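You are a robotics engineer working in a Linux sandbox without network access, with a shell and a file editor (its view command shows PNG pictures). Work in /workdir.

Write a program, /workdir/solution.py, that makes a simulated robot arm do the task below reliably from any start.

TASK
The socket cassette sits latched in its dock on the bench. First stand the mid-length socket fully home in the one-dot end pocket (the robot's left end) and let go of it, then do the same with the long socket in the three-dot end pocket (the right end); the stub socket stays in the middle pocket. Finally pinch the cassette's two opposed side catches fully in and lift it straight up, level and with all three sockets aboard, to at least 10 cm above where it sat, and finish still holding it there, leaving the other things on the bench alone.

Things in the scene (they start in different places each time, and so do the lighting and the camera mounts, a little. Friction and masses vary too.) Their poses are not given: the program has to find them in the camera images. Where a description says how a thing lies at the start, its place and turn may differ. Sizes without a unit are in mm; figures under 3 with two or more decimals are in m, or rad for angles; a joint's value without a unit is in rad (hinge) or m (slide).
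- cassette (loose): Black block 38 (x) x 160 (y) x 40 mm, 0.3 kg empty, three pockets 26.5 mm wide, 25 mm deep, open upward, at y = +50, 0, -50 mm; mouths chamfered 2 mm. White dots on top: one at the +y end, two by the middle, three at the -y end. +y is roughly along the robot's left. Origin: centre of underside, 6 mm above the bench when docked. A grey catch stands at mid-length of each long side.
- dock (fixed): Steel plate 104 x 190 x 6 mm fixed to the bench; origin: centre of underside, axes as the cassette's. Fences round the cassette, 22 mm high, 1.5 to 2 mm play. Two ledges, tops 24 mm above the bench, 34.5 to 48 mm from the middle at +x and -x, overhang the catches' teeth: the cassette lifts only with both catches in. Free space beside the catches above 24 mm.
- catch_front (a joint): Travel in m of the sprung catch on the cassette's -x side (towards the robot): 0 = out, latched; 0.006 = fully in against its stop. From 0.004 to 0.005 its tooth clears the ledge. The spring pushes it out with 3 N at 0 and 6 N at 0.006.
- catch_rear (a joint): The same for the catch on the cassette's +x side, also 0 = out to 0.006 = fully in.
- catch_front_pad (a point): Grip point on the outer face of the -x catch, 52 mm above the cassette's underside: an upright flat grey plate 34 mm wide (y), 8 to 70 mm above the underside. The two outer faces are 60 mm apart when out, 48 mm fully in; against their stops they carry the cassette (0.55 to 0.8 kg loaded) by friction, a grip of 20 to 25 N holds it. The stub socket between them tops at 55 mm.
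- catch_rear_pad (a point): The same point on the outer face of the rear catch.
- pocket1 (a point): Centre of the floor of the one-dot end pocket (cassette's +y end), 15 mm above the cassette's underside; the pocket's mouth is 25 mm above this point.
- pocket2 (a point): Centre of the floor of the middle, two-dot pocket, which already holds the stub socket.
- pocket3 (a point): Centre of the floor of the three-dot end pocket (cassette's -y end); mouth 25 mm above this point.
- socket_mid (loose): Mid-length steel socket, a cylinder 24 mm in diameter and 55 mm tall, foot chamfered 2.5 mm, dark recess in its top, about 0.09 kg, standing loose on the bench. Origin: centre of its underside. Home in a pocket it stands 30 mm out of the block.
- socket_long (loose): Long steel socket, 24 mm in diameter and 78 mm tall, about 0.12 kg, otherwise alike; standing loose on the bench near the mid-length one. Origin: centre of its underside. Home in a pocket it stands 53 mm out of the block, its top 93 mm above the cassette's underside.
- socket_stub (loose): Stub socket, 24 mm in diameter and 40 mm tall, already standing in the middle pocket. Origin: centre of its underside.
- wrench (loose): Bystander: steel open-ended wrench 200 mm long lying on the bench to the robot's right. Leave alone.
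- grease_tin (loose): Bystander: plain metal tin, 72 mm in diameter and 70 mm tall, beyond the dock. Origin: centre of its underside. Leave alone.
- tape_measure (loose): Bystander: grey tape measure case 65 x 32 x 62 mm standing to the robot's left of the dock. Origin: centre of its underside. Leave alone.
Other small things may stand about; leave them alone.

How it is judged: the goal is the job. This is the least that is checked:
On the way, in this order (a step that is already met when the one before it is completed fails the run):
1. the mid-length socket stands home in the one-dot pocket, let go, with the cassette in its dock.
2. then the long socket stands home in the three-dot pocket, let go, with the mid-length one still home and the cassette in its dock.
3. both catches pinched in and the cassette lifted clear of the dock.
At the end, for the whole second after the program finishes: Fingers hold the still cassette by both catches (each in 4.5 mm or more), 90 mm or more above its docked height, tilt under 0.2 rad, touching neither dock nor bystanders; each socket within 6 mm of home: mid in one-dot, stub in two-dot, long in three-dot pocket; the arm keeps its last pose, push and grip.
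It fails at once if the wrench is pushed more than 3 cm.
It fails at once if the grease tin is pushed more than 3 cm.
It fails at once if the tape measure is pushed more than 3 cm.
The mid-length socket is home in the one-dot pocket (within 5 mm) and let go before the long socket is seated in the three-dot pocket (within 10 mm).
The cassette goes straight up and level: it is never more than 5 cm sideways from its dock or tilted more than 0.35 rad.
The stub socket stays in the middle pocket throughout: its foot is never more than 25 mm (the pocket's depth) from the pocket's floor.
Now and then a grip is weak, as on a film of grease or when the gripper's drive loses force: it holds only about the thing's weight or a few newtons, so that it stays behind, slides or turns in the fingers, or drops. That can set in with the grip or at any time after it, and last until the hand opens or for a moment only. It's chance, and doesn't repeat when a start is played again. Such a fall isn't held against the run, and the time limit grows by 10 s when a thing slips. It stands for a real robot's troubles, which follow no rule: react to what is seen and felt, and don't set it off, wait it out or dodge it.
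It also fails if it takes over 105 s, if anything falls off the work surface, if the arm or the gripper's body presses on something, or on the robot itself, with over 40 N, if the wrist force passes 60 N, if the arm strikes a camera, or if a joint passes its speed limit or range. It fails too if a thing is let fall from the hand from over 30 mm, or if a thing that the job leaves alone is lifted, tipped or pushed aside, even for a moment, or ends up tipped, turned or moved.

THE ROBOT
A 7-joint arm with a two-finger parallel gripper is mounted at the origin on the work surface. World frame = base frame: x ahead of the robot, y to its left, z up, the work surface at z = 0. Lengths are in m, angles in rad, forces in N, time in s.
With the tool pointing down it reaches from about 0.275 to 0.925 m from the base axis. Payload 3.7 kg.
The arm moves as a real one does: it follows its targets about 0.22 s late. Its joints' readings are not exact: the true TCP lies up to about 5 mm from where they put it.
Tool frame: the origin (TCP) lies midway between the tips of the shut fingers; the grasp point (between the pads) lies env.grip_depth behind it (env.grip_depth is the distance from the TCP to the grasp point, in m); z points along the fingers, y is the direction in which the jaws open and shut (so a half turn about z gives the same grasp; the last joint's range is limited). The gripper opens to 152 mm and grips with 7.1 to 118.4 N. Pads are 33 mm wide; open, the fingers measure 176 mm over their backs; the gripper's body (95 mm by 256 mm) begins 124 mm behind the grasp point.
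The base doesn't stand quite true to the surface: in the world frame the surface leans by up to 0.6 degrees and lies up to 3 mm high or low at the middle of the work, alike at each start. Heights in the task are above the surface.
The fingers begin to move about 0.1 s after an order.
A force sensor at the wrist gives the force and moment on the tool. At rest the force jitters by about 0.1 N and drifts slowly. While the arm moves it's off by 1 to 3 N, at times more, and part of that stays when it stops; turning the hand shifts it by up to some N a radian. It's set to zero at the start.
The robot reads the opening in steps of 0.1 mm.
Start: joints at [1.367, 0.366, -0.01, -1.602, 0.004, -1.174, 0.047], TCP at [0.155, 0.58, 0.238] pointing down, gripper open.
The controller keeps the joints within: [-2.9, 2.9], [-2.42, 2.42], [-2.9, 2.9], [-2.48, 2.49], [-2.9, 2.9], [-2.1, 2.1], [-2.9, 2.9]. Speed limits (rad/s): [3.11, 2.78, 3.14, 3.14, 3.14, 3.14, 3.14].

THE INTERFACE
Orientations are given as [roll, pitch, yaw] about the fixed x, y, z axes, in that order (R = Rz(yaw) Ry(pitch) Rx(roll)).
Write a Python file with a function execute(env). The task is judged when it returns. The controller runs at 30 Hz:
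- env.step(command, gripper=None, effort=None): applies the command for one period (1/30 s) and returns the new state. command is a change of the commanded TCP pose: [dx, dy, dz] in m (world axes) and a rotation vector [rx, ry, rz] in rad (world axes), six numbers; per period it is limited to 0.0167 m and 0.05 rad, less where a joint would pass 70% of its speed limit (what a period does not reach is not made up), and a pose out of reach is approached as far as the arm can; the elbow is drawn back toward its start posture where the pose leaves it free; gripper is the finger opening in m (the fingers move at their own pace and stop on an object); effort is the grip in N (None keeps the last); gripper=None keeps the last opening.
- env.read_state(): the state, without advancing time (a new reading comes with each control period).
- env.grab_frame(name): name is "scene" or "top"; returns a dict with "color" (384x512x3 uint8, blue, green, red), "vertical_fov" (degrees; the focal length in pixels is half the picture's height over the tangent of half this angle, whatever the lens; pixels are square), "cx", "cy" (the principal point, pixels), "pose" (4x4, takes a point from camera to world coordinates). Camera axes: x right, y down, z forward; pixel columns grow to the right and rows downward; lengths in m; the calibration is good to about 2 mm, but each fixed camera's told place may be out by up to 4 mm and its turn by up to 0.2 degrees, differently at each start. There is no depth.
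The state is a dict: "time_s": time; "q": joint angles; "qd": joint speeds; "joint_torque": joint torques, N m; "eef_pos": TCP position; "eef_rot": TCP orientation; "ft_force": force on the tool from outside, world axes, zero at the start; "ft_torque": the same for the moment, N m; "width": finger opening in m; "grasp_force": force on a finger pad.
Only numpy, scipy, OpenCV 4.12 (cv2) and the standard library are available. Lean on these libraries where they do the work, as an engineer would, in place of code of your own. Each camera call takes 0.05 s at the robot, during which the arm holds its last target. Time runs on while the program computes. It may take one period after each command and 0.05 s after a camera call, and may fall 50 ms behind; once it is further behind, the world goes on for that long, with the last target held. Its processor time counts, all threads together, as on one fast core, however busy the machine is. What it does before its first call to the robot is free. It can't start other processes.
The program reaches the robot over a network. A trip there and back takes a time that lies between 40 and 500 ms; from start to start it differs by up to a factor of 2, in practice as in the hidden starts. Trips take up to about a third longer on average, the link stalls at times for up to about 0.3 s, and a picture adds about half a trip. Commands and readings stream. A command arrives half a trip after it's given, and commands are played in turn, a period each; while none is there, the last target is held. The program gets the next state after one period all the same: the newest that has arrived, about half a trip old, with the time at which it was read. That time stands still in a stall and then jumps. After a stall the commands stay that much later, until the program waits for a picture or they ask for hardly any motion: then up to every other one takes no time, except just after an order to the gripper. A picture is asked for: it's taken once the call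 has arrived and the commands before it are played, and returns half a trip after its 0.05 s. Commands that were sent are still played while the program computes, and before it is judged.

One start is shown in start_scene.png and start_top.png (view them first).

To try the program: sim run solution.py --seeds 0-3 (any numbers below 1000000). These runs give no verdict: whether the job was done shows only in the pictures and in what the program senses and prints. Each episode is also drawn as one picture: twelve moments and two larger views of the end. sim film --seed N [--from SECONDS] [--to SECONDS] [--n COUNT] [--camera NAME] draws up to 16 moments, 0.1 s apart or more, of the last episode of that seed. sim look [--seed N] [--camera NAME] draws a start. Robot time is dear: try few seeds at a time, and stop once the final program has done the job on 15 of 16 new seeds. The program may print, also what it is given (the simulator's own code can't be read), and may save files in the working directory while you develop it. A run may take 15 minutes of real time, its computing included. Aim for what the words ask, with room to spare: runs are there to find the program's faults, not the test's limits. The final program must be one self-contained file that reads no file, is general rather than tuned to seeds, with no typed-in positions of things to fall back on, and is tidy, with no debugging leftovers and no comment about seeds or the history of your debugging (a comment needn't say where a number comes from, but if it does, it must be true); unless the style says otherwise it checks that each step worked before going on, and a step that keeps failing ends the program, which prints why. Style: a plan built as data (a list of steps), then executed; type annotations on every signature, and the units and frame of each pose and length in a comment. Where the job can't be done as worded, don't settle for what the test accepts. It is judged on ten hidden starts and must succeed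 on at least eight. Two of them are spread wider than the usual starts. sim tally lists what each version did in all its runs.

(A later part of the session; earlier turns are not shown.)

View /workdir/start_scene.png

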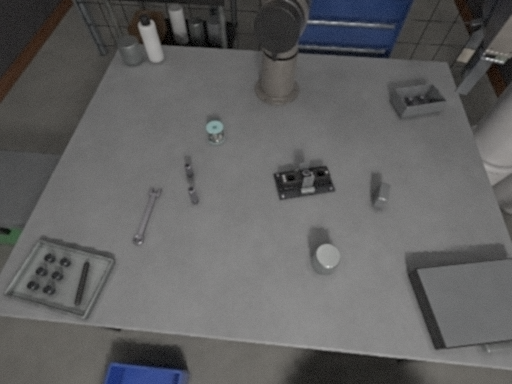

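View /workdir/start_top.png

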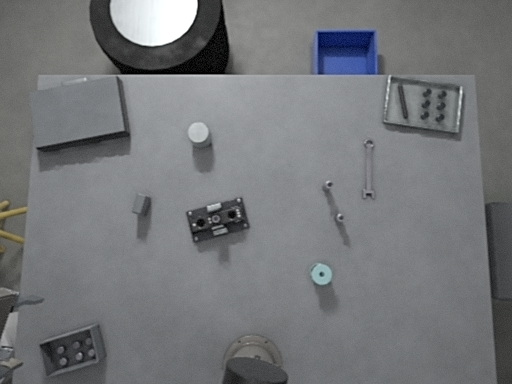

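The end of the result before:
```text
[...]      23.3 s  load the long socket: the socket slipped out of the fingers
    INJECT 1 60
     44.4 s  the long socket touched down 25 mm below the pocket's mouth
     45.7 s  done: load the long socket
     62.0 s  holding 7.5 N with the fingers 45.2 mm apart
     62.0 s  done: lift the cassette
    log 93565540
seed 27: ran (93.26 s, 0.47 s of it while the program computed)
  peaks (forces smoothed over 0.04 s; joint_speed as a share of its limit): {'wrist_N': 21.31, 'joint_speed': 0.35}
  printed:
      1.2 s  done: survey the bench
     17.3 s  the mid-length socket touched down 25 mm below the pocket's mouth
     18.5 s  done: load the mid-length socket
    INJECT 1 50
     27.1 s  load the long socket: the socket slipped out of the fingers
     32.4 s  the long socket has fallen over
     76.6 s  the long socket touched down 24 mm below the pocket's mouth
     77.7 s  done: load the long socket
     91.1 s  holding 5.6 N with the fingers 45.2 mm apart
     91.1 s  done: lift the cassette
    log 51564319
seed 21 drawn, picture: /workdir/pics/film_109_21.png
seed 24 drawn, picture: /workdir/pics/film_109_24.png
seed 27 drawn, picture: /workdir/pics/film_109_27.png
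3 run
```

```bash
cd /workdir && sim run solution.py --seeds 200-203
```

```text
seed 200: ran (53.02 s, 0.28 s of it while the program computed)
  peaks (forces smoothed over 0.04 s; joint_speed as a share of its limit): {'wrist_N': 21.39, 'joint_speed': 0.28}
  printed:
      1.7 s  done: survey the bench
     20.0 s  the mid-length socket touched down 25 mm below the pocket's mouth
     21.4 s  done: load the mid-length socket
     35.1 s  the long socket touched down 22 mm below the pocket's mouth
     36.3 s  done: load the long socket
     51.4 s  holding 7.3 N with the fingers 45.2 mm apart
     51.4 s  done: lift the cassette
seed 201: ran (48.88 s, 0.35 s of it while the program computed)
  peaks (forces smoothed over 0.04 s; joint_speed as a share of its limit): {'wrist_N': 19.72, 'joint_speed': 0.28}
  printed:
      1.4 s  done: survey the bench
     18.0 s  the mid-length socket touched down 25 mm below the pocket's mouth
     19.4 s  done: load the mid-length socket
     32.0 s  the long socket touched down 25 mm below the pocket's mouth
     33.1 s  done: load the long socket
     47.3 s  holding 6.3 N with the fingers 45.2 mm apart
     47.3 s  done: lift the cassette
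seed 202: ran (50.41 s, 0.35 s of it while the program computed)
  peaks (forces smoothed over 0.04 s; joint_speed as a share of its limit): {'wrist_N': 21.16, 'joint_speed': 0.3}
  printed:
      1.1 s  done: survey the bench
     17.1 s  the mid-length socket touched down 25 mm below the pocket's mouth
     18.4 s  done: load the mid-length socket
     29.8 s  the long socket touched down 25 mm below the pocket's mouth
     30.9 s  done: load the long socket
     48.9 s  holding 6.4 N with the fingers 45.4 mm apart
     48.9 s  done: lift the cassette
seed 203: ran (54.39 s, 0.33 s of it while the program computed)
  peaks (forces smoothed over 0.04 s; joint_speed as a share of its limit): {'wrist_N': 21.95, 'joint_speed': 0.28}
  printed:
      1.6 s  done: survey the bench
     14.7 s  the mid-length socket touched down -5 mm below the pocket's mouth
     21.9 s  the mid-length socket touched down 23 mm below the pocket's mouth
     23.3 s  done: load the mid-length socket
     36.9 s  the long socket touched down 25 mm below the pocket's mouth
     38.0 s  done: load the long socket
     52.8 s  holding 6.7 N with the fingers 45.3 mm apart
     52.8 s  done: lift the cassette
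seed 200 drawn, picture: /workdir/pics/film_113_200.png
seed 201 drawn, picture: /workdir/pics/film_113_201.png
seed 202 drawn, picture: /workdir/pics/film_113_202.png
seed 203 drawn, picture: /workdir/pics/film_113_203.png
4 run
```

View /workdir/pics/film_113_203.png

```bash
cd /workdir && sim run solution.py --seeds 204-207
```

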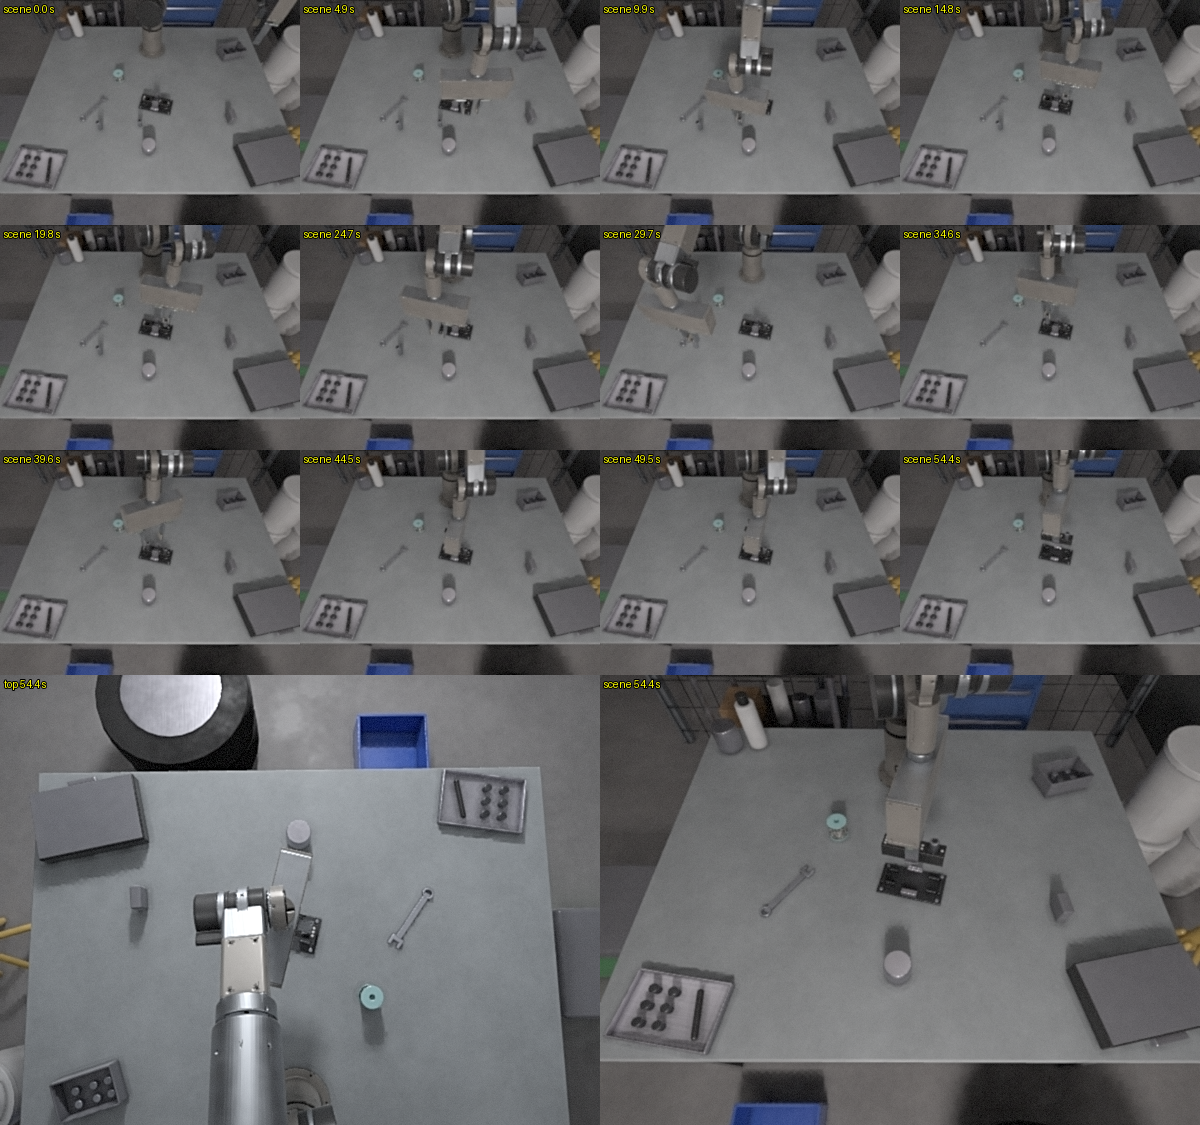

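```text
seed 204: ran (65.64 s, 0.3 s of it while the program computed)
  peaks (forces smoothed over 0.04 s; joint_speed as a share of its limit): {'wrist_N': 22.03, 'joint_speed': 0.28}
  printed:
      1.1 s  done: survey the bench
      8.8 s  load the mid-length socket: the socket slipped out of the fingers
     32.3 s  the mid-length socket touched down 25 mm below the pocket's mouth
     33.6 s  done: load the mid-length socket
     46.1 s  the long socket touched down 25 mm below the pocket's mouth
     47.2 s  done: load the long socket
     64.2 s  holding 6.5 N with the fingers 45.1 mm apart
     64.2 s  done: lift the cassette
seed 205: ran (51.71 s, 0.33 s of it while the program computed)
  peaks (forces smoothed over 0.04 s; joint_speed as a share of its limit): {'wrist_N': 21.63, 'joint_speed': 0.28}
  printed:
      1.5 s  done: survey the bench
     17.9 s  the mid-length socket touched down 25 mm below the pocket's mouth
     19.2 s  done: load the mid-length socket
     32.9 s  the long socket touched down 25 mm below the pocket's mouth
     34.0 s  done: load the long socket
     50.2 s  holding 7.4 N with the fingers 45.2 mm apart
     50.2 s  done: lift the cassette
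seed 206: ran (63.91 s, 0.39 s of it while the program computed)
  peaks (forces smoothed over 0.04 s; joint_speed as a share of its limit): {'wrist_N': 18.8, 'joint_speed': 0.28}
  printed:
      1.1 s  done: survey the bench
     17.4 s  the mid-length socket touched down 25 mm below the pocket's mouth
     18.6 s  done: load the mid-length socket
     24.6 s  load the long socket: the socket slipped out of the fingers
     47.2 s  the long socket touched down 25 mm below the pocket's mouth
     48.3 s  done: load the long socket
     62.4 s  holding 5.9 N with the fingers 45.1 mm apart
     62.4 s  done: lift the cassette
seed 207: ran (51.43 s, 0.34 s of it while the program computed)
  peaks (forces smoothed over 0.04 s; joint_speed as a share of its limit): {'wrist_N': 22.52, 'joint_speed': 0.28}
  printed:
      1.5 s  done: survey the bench
     18.2 s  the mid-length socket touched down 25 mm below the pocket's mouth
     19.6 s  done: load the mid-length socket
     33.1 s  the long socket touched down 25 mm below the pocket's mouth
     34.3 s  done: load the long socket
     49.9 s  holding 7.0 N with the fingers 45.1 mm apart
     49.9 s  done: lift the cassette
seed 204 drawn, picture: /workdir/pics/film_117_204.png
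seed 205 drawn, picture: /workdir/pics/film_117_205.png
seed 206 drawn, picture: /workdir/pics/film_117_206.png
seed 207 drawn, picture: /workdir/pics/film_117_207.png
4 run
```

```bash
cd /workdir && sim run solution.py --seeds 208-211
```

```bash
cd /workdir && sim run solution.py --seeds 212-215
```

```text
seed 208: ran (55.63 s, 0.34 s of it while the program computed)
  peaks (forces smoothed over 0.04 s; joint_speed as a share of its limit): {'wrist_N': 20.47, 'joint_speed': 0.28}
  printed:
      1.0 s  done: survey the bench
     20.2 s  the mid-length socket touched down 25 mm below the pocket's mouth
     21.4 s  done: load the mid-length socket
     38.9 s  the long socket touched down 25 mm below the pocket's mouth
     40.0 s  done: load the long socket
     54.2 s  holding 7.5 N with the fingers 45.0 mm apart
     54.2 s  done: lift the cassette
seed 209: ran (54.28 s, 0.26 s of it while the program computed)
  peaks (forces smoothed over 0.04 s; joint_speed as a share of its limit): {'wrist_N': 22.15, 'joint_speed': 0.33}
  printed:
      1.7 s  done: survey the bench
     21.1 s  the mid-length socket touched down 25 mm below the pocket's mouth
     22.4 s  done: load the mid-length socket
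     36.8 s  the long socket touched down 26 mm below the pocket's mouth
     38.1 s  done: load the long socket
     52.7 s  holding 6.5 N with the fingers 45.1 mm apart
     52.7 s  done: lift the cassette
seed 210: ran (64.51 s, 0.36 s of it while the program computed)
  peaks (forces smoothed over 0.04 s; joint_speed as a share of its limit): {'wrist_N': 20.4, 'joint_speed': 0.28}
  printed:
      1.8 s  done: survey the bench
      8.9 s  load the mid-length socket: the socket slipped out of the fingers
     31.5 s  the mid-length socket touched down 25 mm below the pocket's mouth
     32.9 s  done: load the mid-length socket
     47.3 s  the long socket touched down 25 mm below the pocket's mouth
     48.5 s  done: load the long socket
     62.9 s  holding 5.9 N with the fingers 45.1 mm apart
     62.9 s  done: lift the cassette
seed 211: ran (59.17 s, 0.28 s of it while the program computed)
  peaks (forces smoothed over 0.04 s; joint_speed as a share of its limit): {'wrist_N': 22.46, 'joint_speed': 0.28}
  printed:
      1.8 s  done: survey the bench
     26.4 s  the mid-length socket touched down 25 mm below the pocket's mouth
     27.8 s  done: load the mid-length socket
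     39.9 s  the long socket touched down 23 mm below the pocket's mouth
     41.2 s  done: load the long socket
     57.5 s  holding 7.5 N with the fingers 45.2 mm apart
     57.5 s  done: lift the cassette
seed 208 drawn, picture: /workdir/pics/film_121_208.png
seed 209 drawn, picture: /workdir/pics/film_121_209.png
seed 210 drawn, picture: /workdir/pics/film_121_210.png
seed 211 drawn, picture: /workdir/pics/film_121_211.png
4 run
```

```text
seed 212: ran (53.01 s, 0.33 s of it while the program computed)
  peaks (forces smoothed over 0.04 s; joint_speed as a share of its limit): {'wrist_N': 20.22, 'joint_speed': 0.27}
  printed:
      1.3 s  done: survey the bench
     20.2 s  the mid-length socket touched down 25 mm below the pocket's mouth
     21.5 s  done: load the mid-length socket
     34.6 s  the long socket touched down 25 mm below the pocket's mouth
     35.7 s  done: load the long socket
     51.5 s  holding 6.4 N with the fingers 45.1 mm apart
     51.5 s  done: lift the cassette
seed 213: ran (65.21 s, 0.38 s of it while the program computed)
  peaks (forces smoothed over 0.04 s; joint_speed as a share of its limit): {'wrist_N': 20.93, 'joint_speed': 0.28}
  printed:
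      1.1 s  done: survey the bench
      9.1 s  load the mid-length socket: the socket slipped out of the fingers
     32.8 s  the mid-length socket touched down 25 mm below the pocket's mouth
     34.1 s  done: load the mid-length socket
     48.5 s  the long socket touched down 25 mm below the pocket's mouth
     49.6 s  done: load the long socket
     63.7 s  holding 6.7 N with the fingers 45.1 mm apart
     63.7 s  done: lift the cassette
seed 214: ran (51.54 s, 0.25 s of it while the program computed)
  peaks (forces smoothed over 0.04 s; joint_speed as a share of its limit): {'wrist_N': 19.57, 'joint_speed': 0.31}
  printed:
      1.1 s  done: survey the bench
     18.8 s  the mid-length socket touched down 25 mm below the pocket's mouth
     20.0 s  done: load the mid-length socket
     33.6 s  the long socket touched down 25 mm below the pocket's mouth
     34.7 s  done: load the long socket
     50.1 s  holding 6.4 N with the fingers 45.4 mm apart
     50.1 s  done: lift the cassette
seed 215: ran (49.96 s, 0.3 s of it while the program computed)
  peaks (forces smoothed over 0.04 s; joint_speed as a share of its limit): {'wrist_N': 20.74, 'joint_speed': 0.3}
  printed:
      1.4 s  done: survey the bench
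     17.2 s  the mid-length socket touched down 25 mm below the pocket's mouth
     18.5 s  done: load the mid-length socket
     30.3 s  the long socket touched down 25 mm below the pocket's mouth
     31.5 s  done: load the long socket
     48.4 s  holding 5.8 N with the fingers 45.4 mm apart
     48.4 s  done: lift the cassette
seed 212 drawn, picture: /workdir/pics/film_125_212.png
seed 213 drawn, picture: /workdir/pics/film_125_213.png
seed 214 drawn, picture: /workdir/pics/film_125_214.png
seed 215 drawn, picture: /workdir/pics/film_125_215.png
4 run
```

```bash
cd /workdir && python3 - <<'E'
import cv2,glob,numpy as np
ends=[];diffs=[]
for s in range(200,216):
    f=sorted(glob.glob(f'pics/film_*_{s}.png'))[-1]; im=cv2.imread(f)
    e=cv2.resize(im[675+60:675+300,600+170:600+450],None,fx=1.4,fy=1.4,interpolation=cv2.INTER_CUBIC)
    e=np.clip(e*1.5,0,255).astype(np.uint8);cv2.putText(e,str(s),(5,18),0,.6,(0,255,255),1);ends.append(e)
    a=im[0:225,0:300].mean(2);b=im[450:675,900:1200].mean(2)
    d=np.clip(np.dstack([a,a,b])*1.5,0,255).astype(np.uint8);d=cv2.resize(d,None,fx=1.3,fy=1.3);cv2.putText(d,str(s),(5,38),0,.6,(0,255,255),1);diffs.append(d)
g=lambda L:np.vstack([np.hstack(L[i:i+4]) for i in range(0,16,4)])
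cv2.imwrite('z.png',g(ends));cv2.imwrite('z2.png',g(diffs))
E
sim tally | tail -25
```

View /workdir/z.png

View /workdir/z2.png

```text
versions 1-7: 46 runs
version 8, exp4.py: 8 runs, on seeds 1-8; peak wrist force 23 N, highest fall 36 mm, largest shift of a thing to be left alone 0 mm
version 9, dev.py: 6 runs, on seeds 1,3-5,7-8; peak wrist force 30 N, highest fall 0 mm, largest shift of a thing to be left alone 0 mm
version 10, inj.py: 8 runs, on seeds 10-17; peak wrist force 24 N, highest fall 85 mm, largest shift of a thing to be left alone 0 mm
version 11, inj.py: 8 runs, on seeds 20-27; peak wrist force 22 N, highest fall 76 mm, largest shift of a thing to be left alone 0 mm
version 12, inj.py: 4 runs, on seeds 21-22,24,27; peak wrist force 24 N, highest fall 86 mm, largest shift of a thing to be left alone 2 mm
version 13, inj.py: 4 runs, on seeds 21-22,24,27; peak wrist force 34 N, highest fall 80 mm, largest shift of a thing to be left alone 0 mm
version 14, inj2.py: 3 runs, on seeds 21,23-24; peak wrist force 29 N, highest fall 77 mm, largest shift of a thing to be left alone 0 mm
version 15, inj3.py: 5 runs, on seeds 30-34; peak wrist force 60 N, highest fall 1 mm, largest shift of a thing to be left alone 0 mm
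version 16, inj3.py: 6 runs, on seeds 30-35; peak wrist force 25 N, highest fall 94 mm, largest shift of a thing to be left alone 0 mm
version 17, dev.py: 8 runs, on seeds 100-107; peak wrist force 25 N, highest fall 0 mm, largest shift of a thing to be left alone 0 mm
version 18, inj.py: 3 runs, on seeds 21,24,27; peak wrist force 23 N, highest fall 66 mm, largest shift of a thing to be left alone 0 mm
version 19, solution.py as it stands: 16 runs, on seeds 200-215; peak wrist force 22 N, highest fall 0 mm, largest shift of a thing to be left alone 0 mm
```

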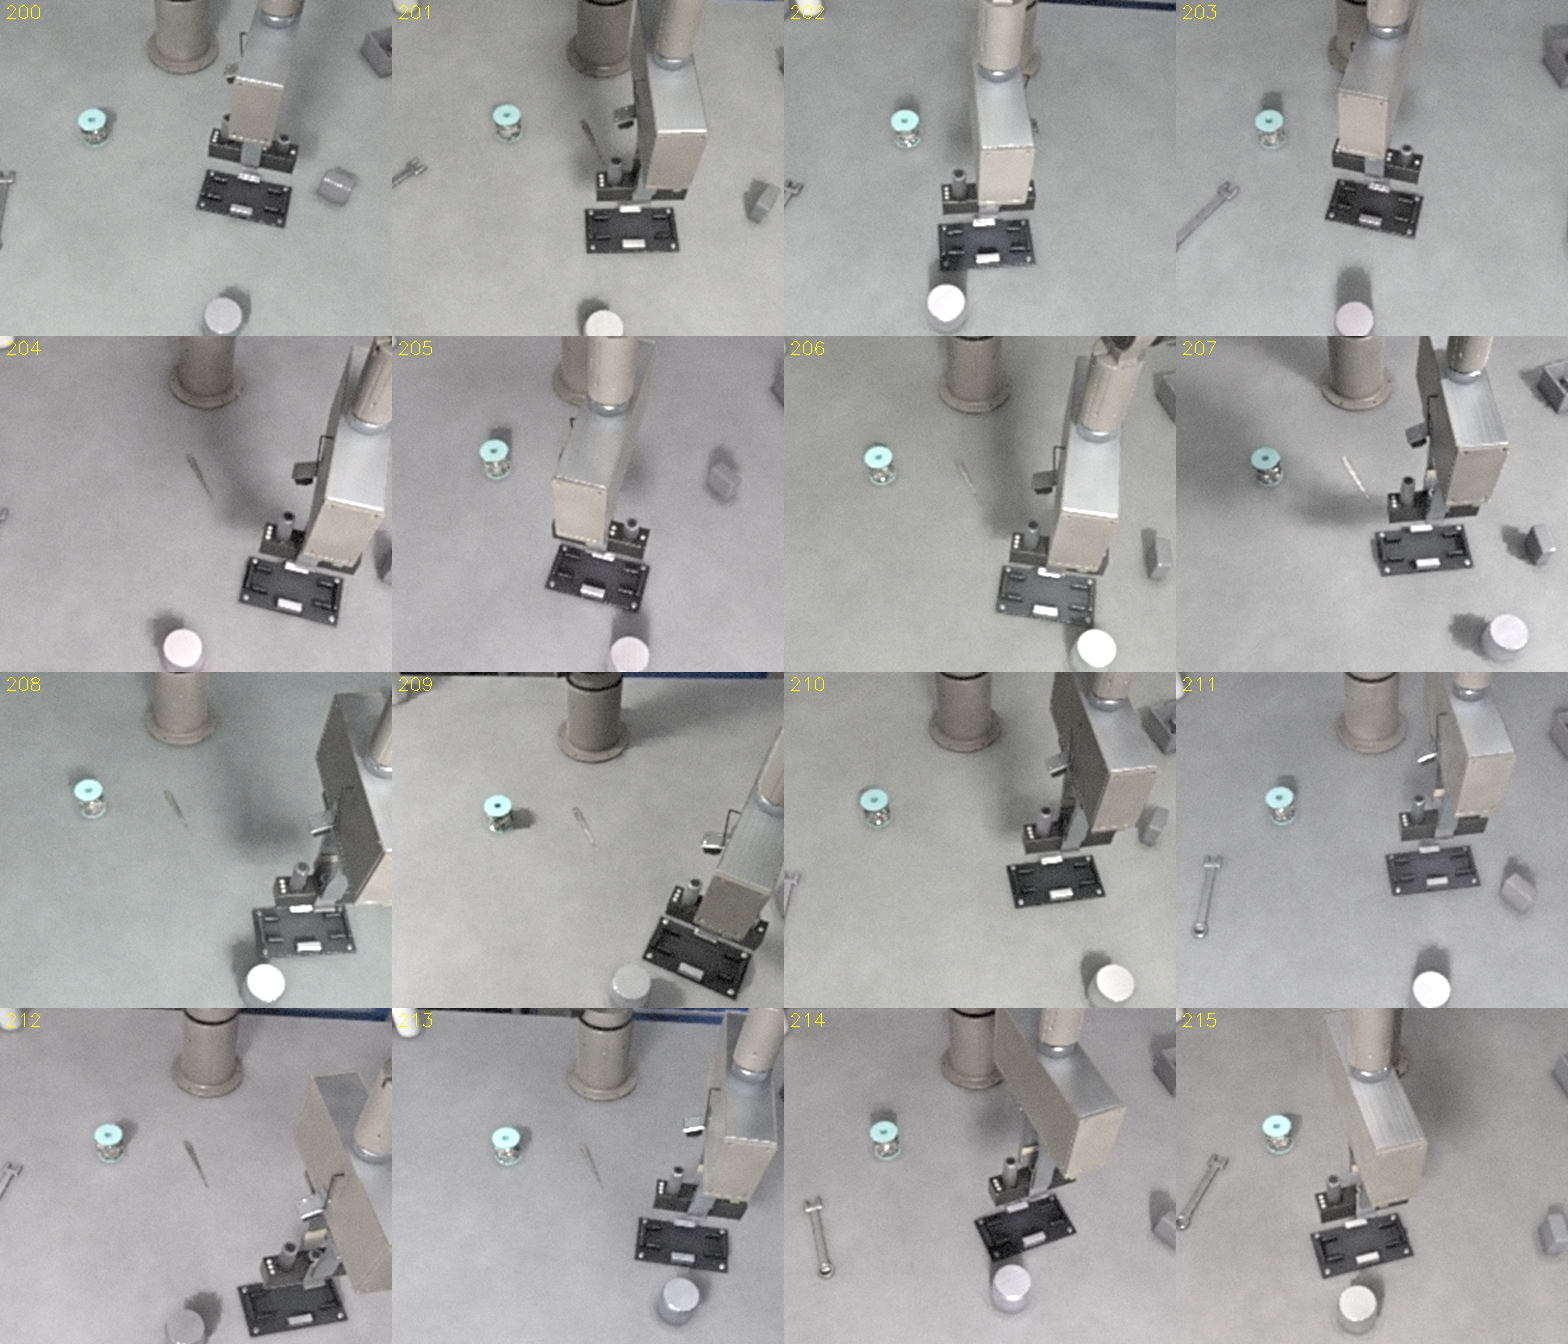

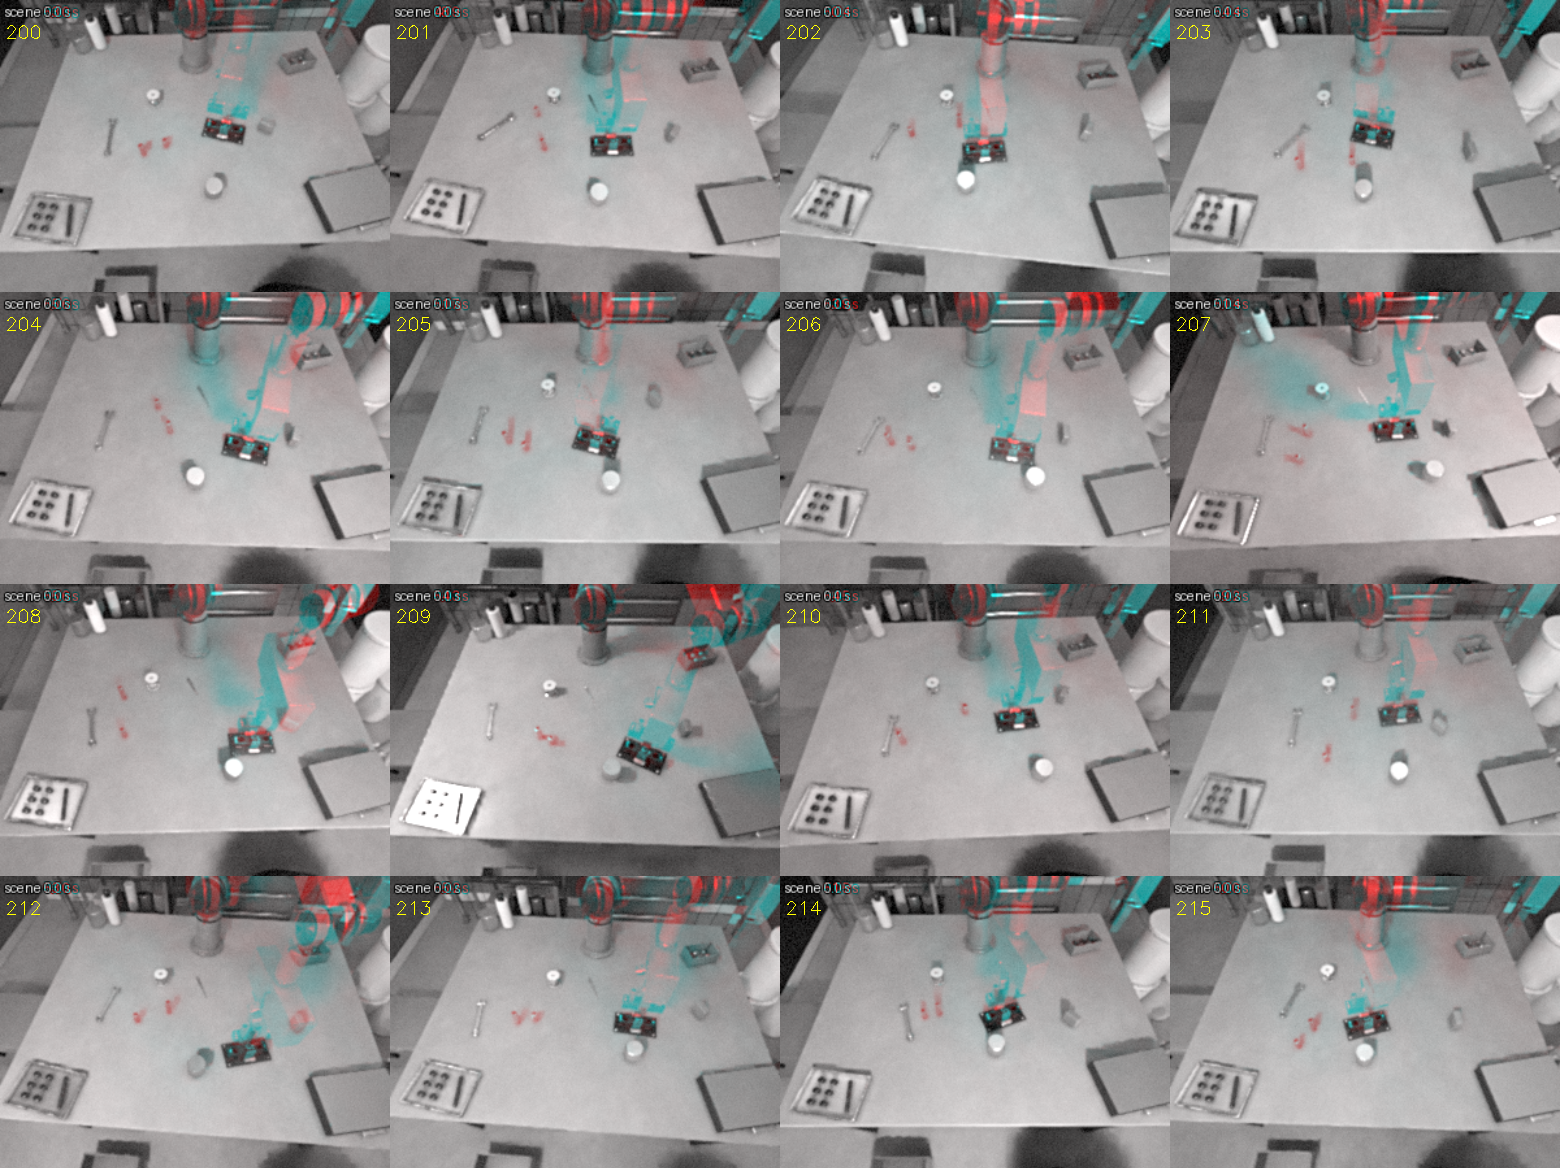

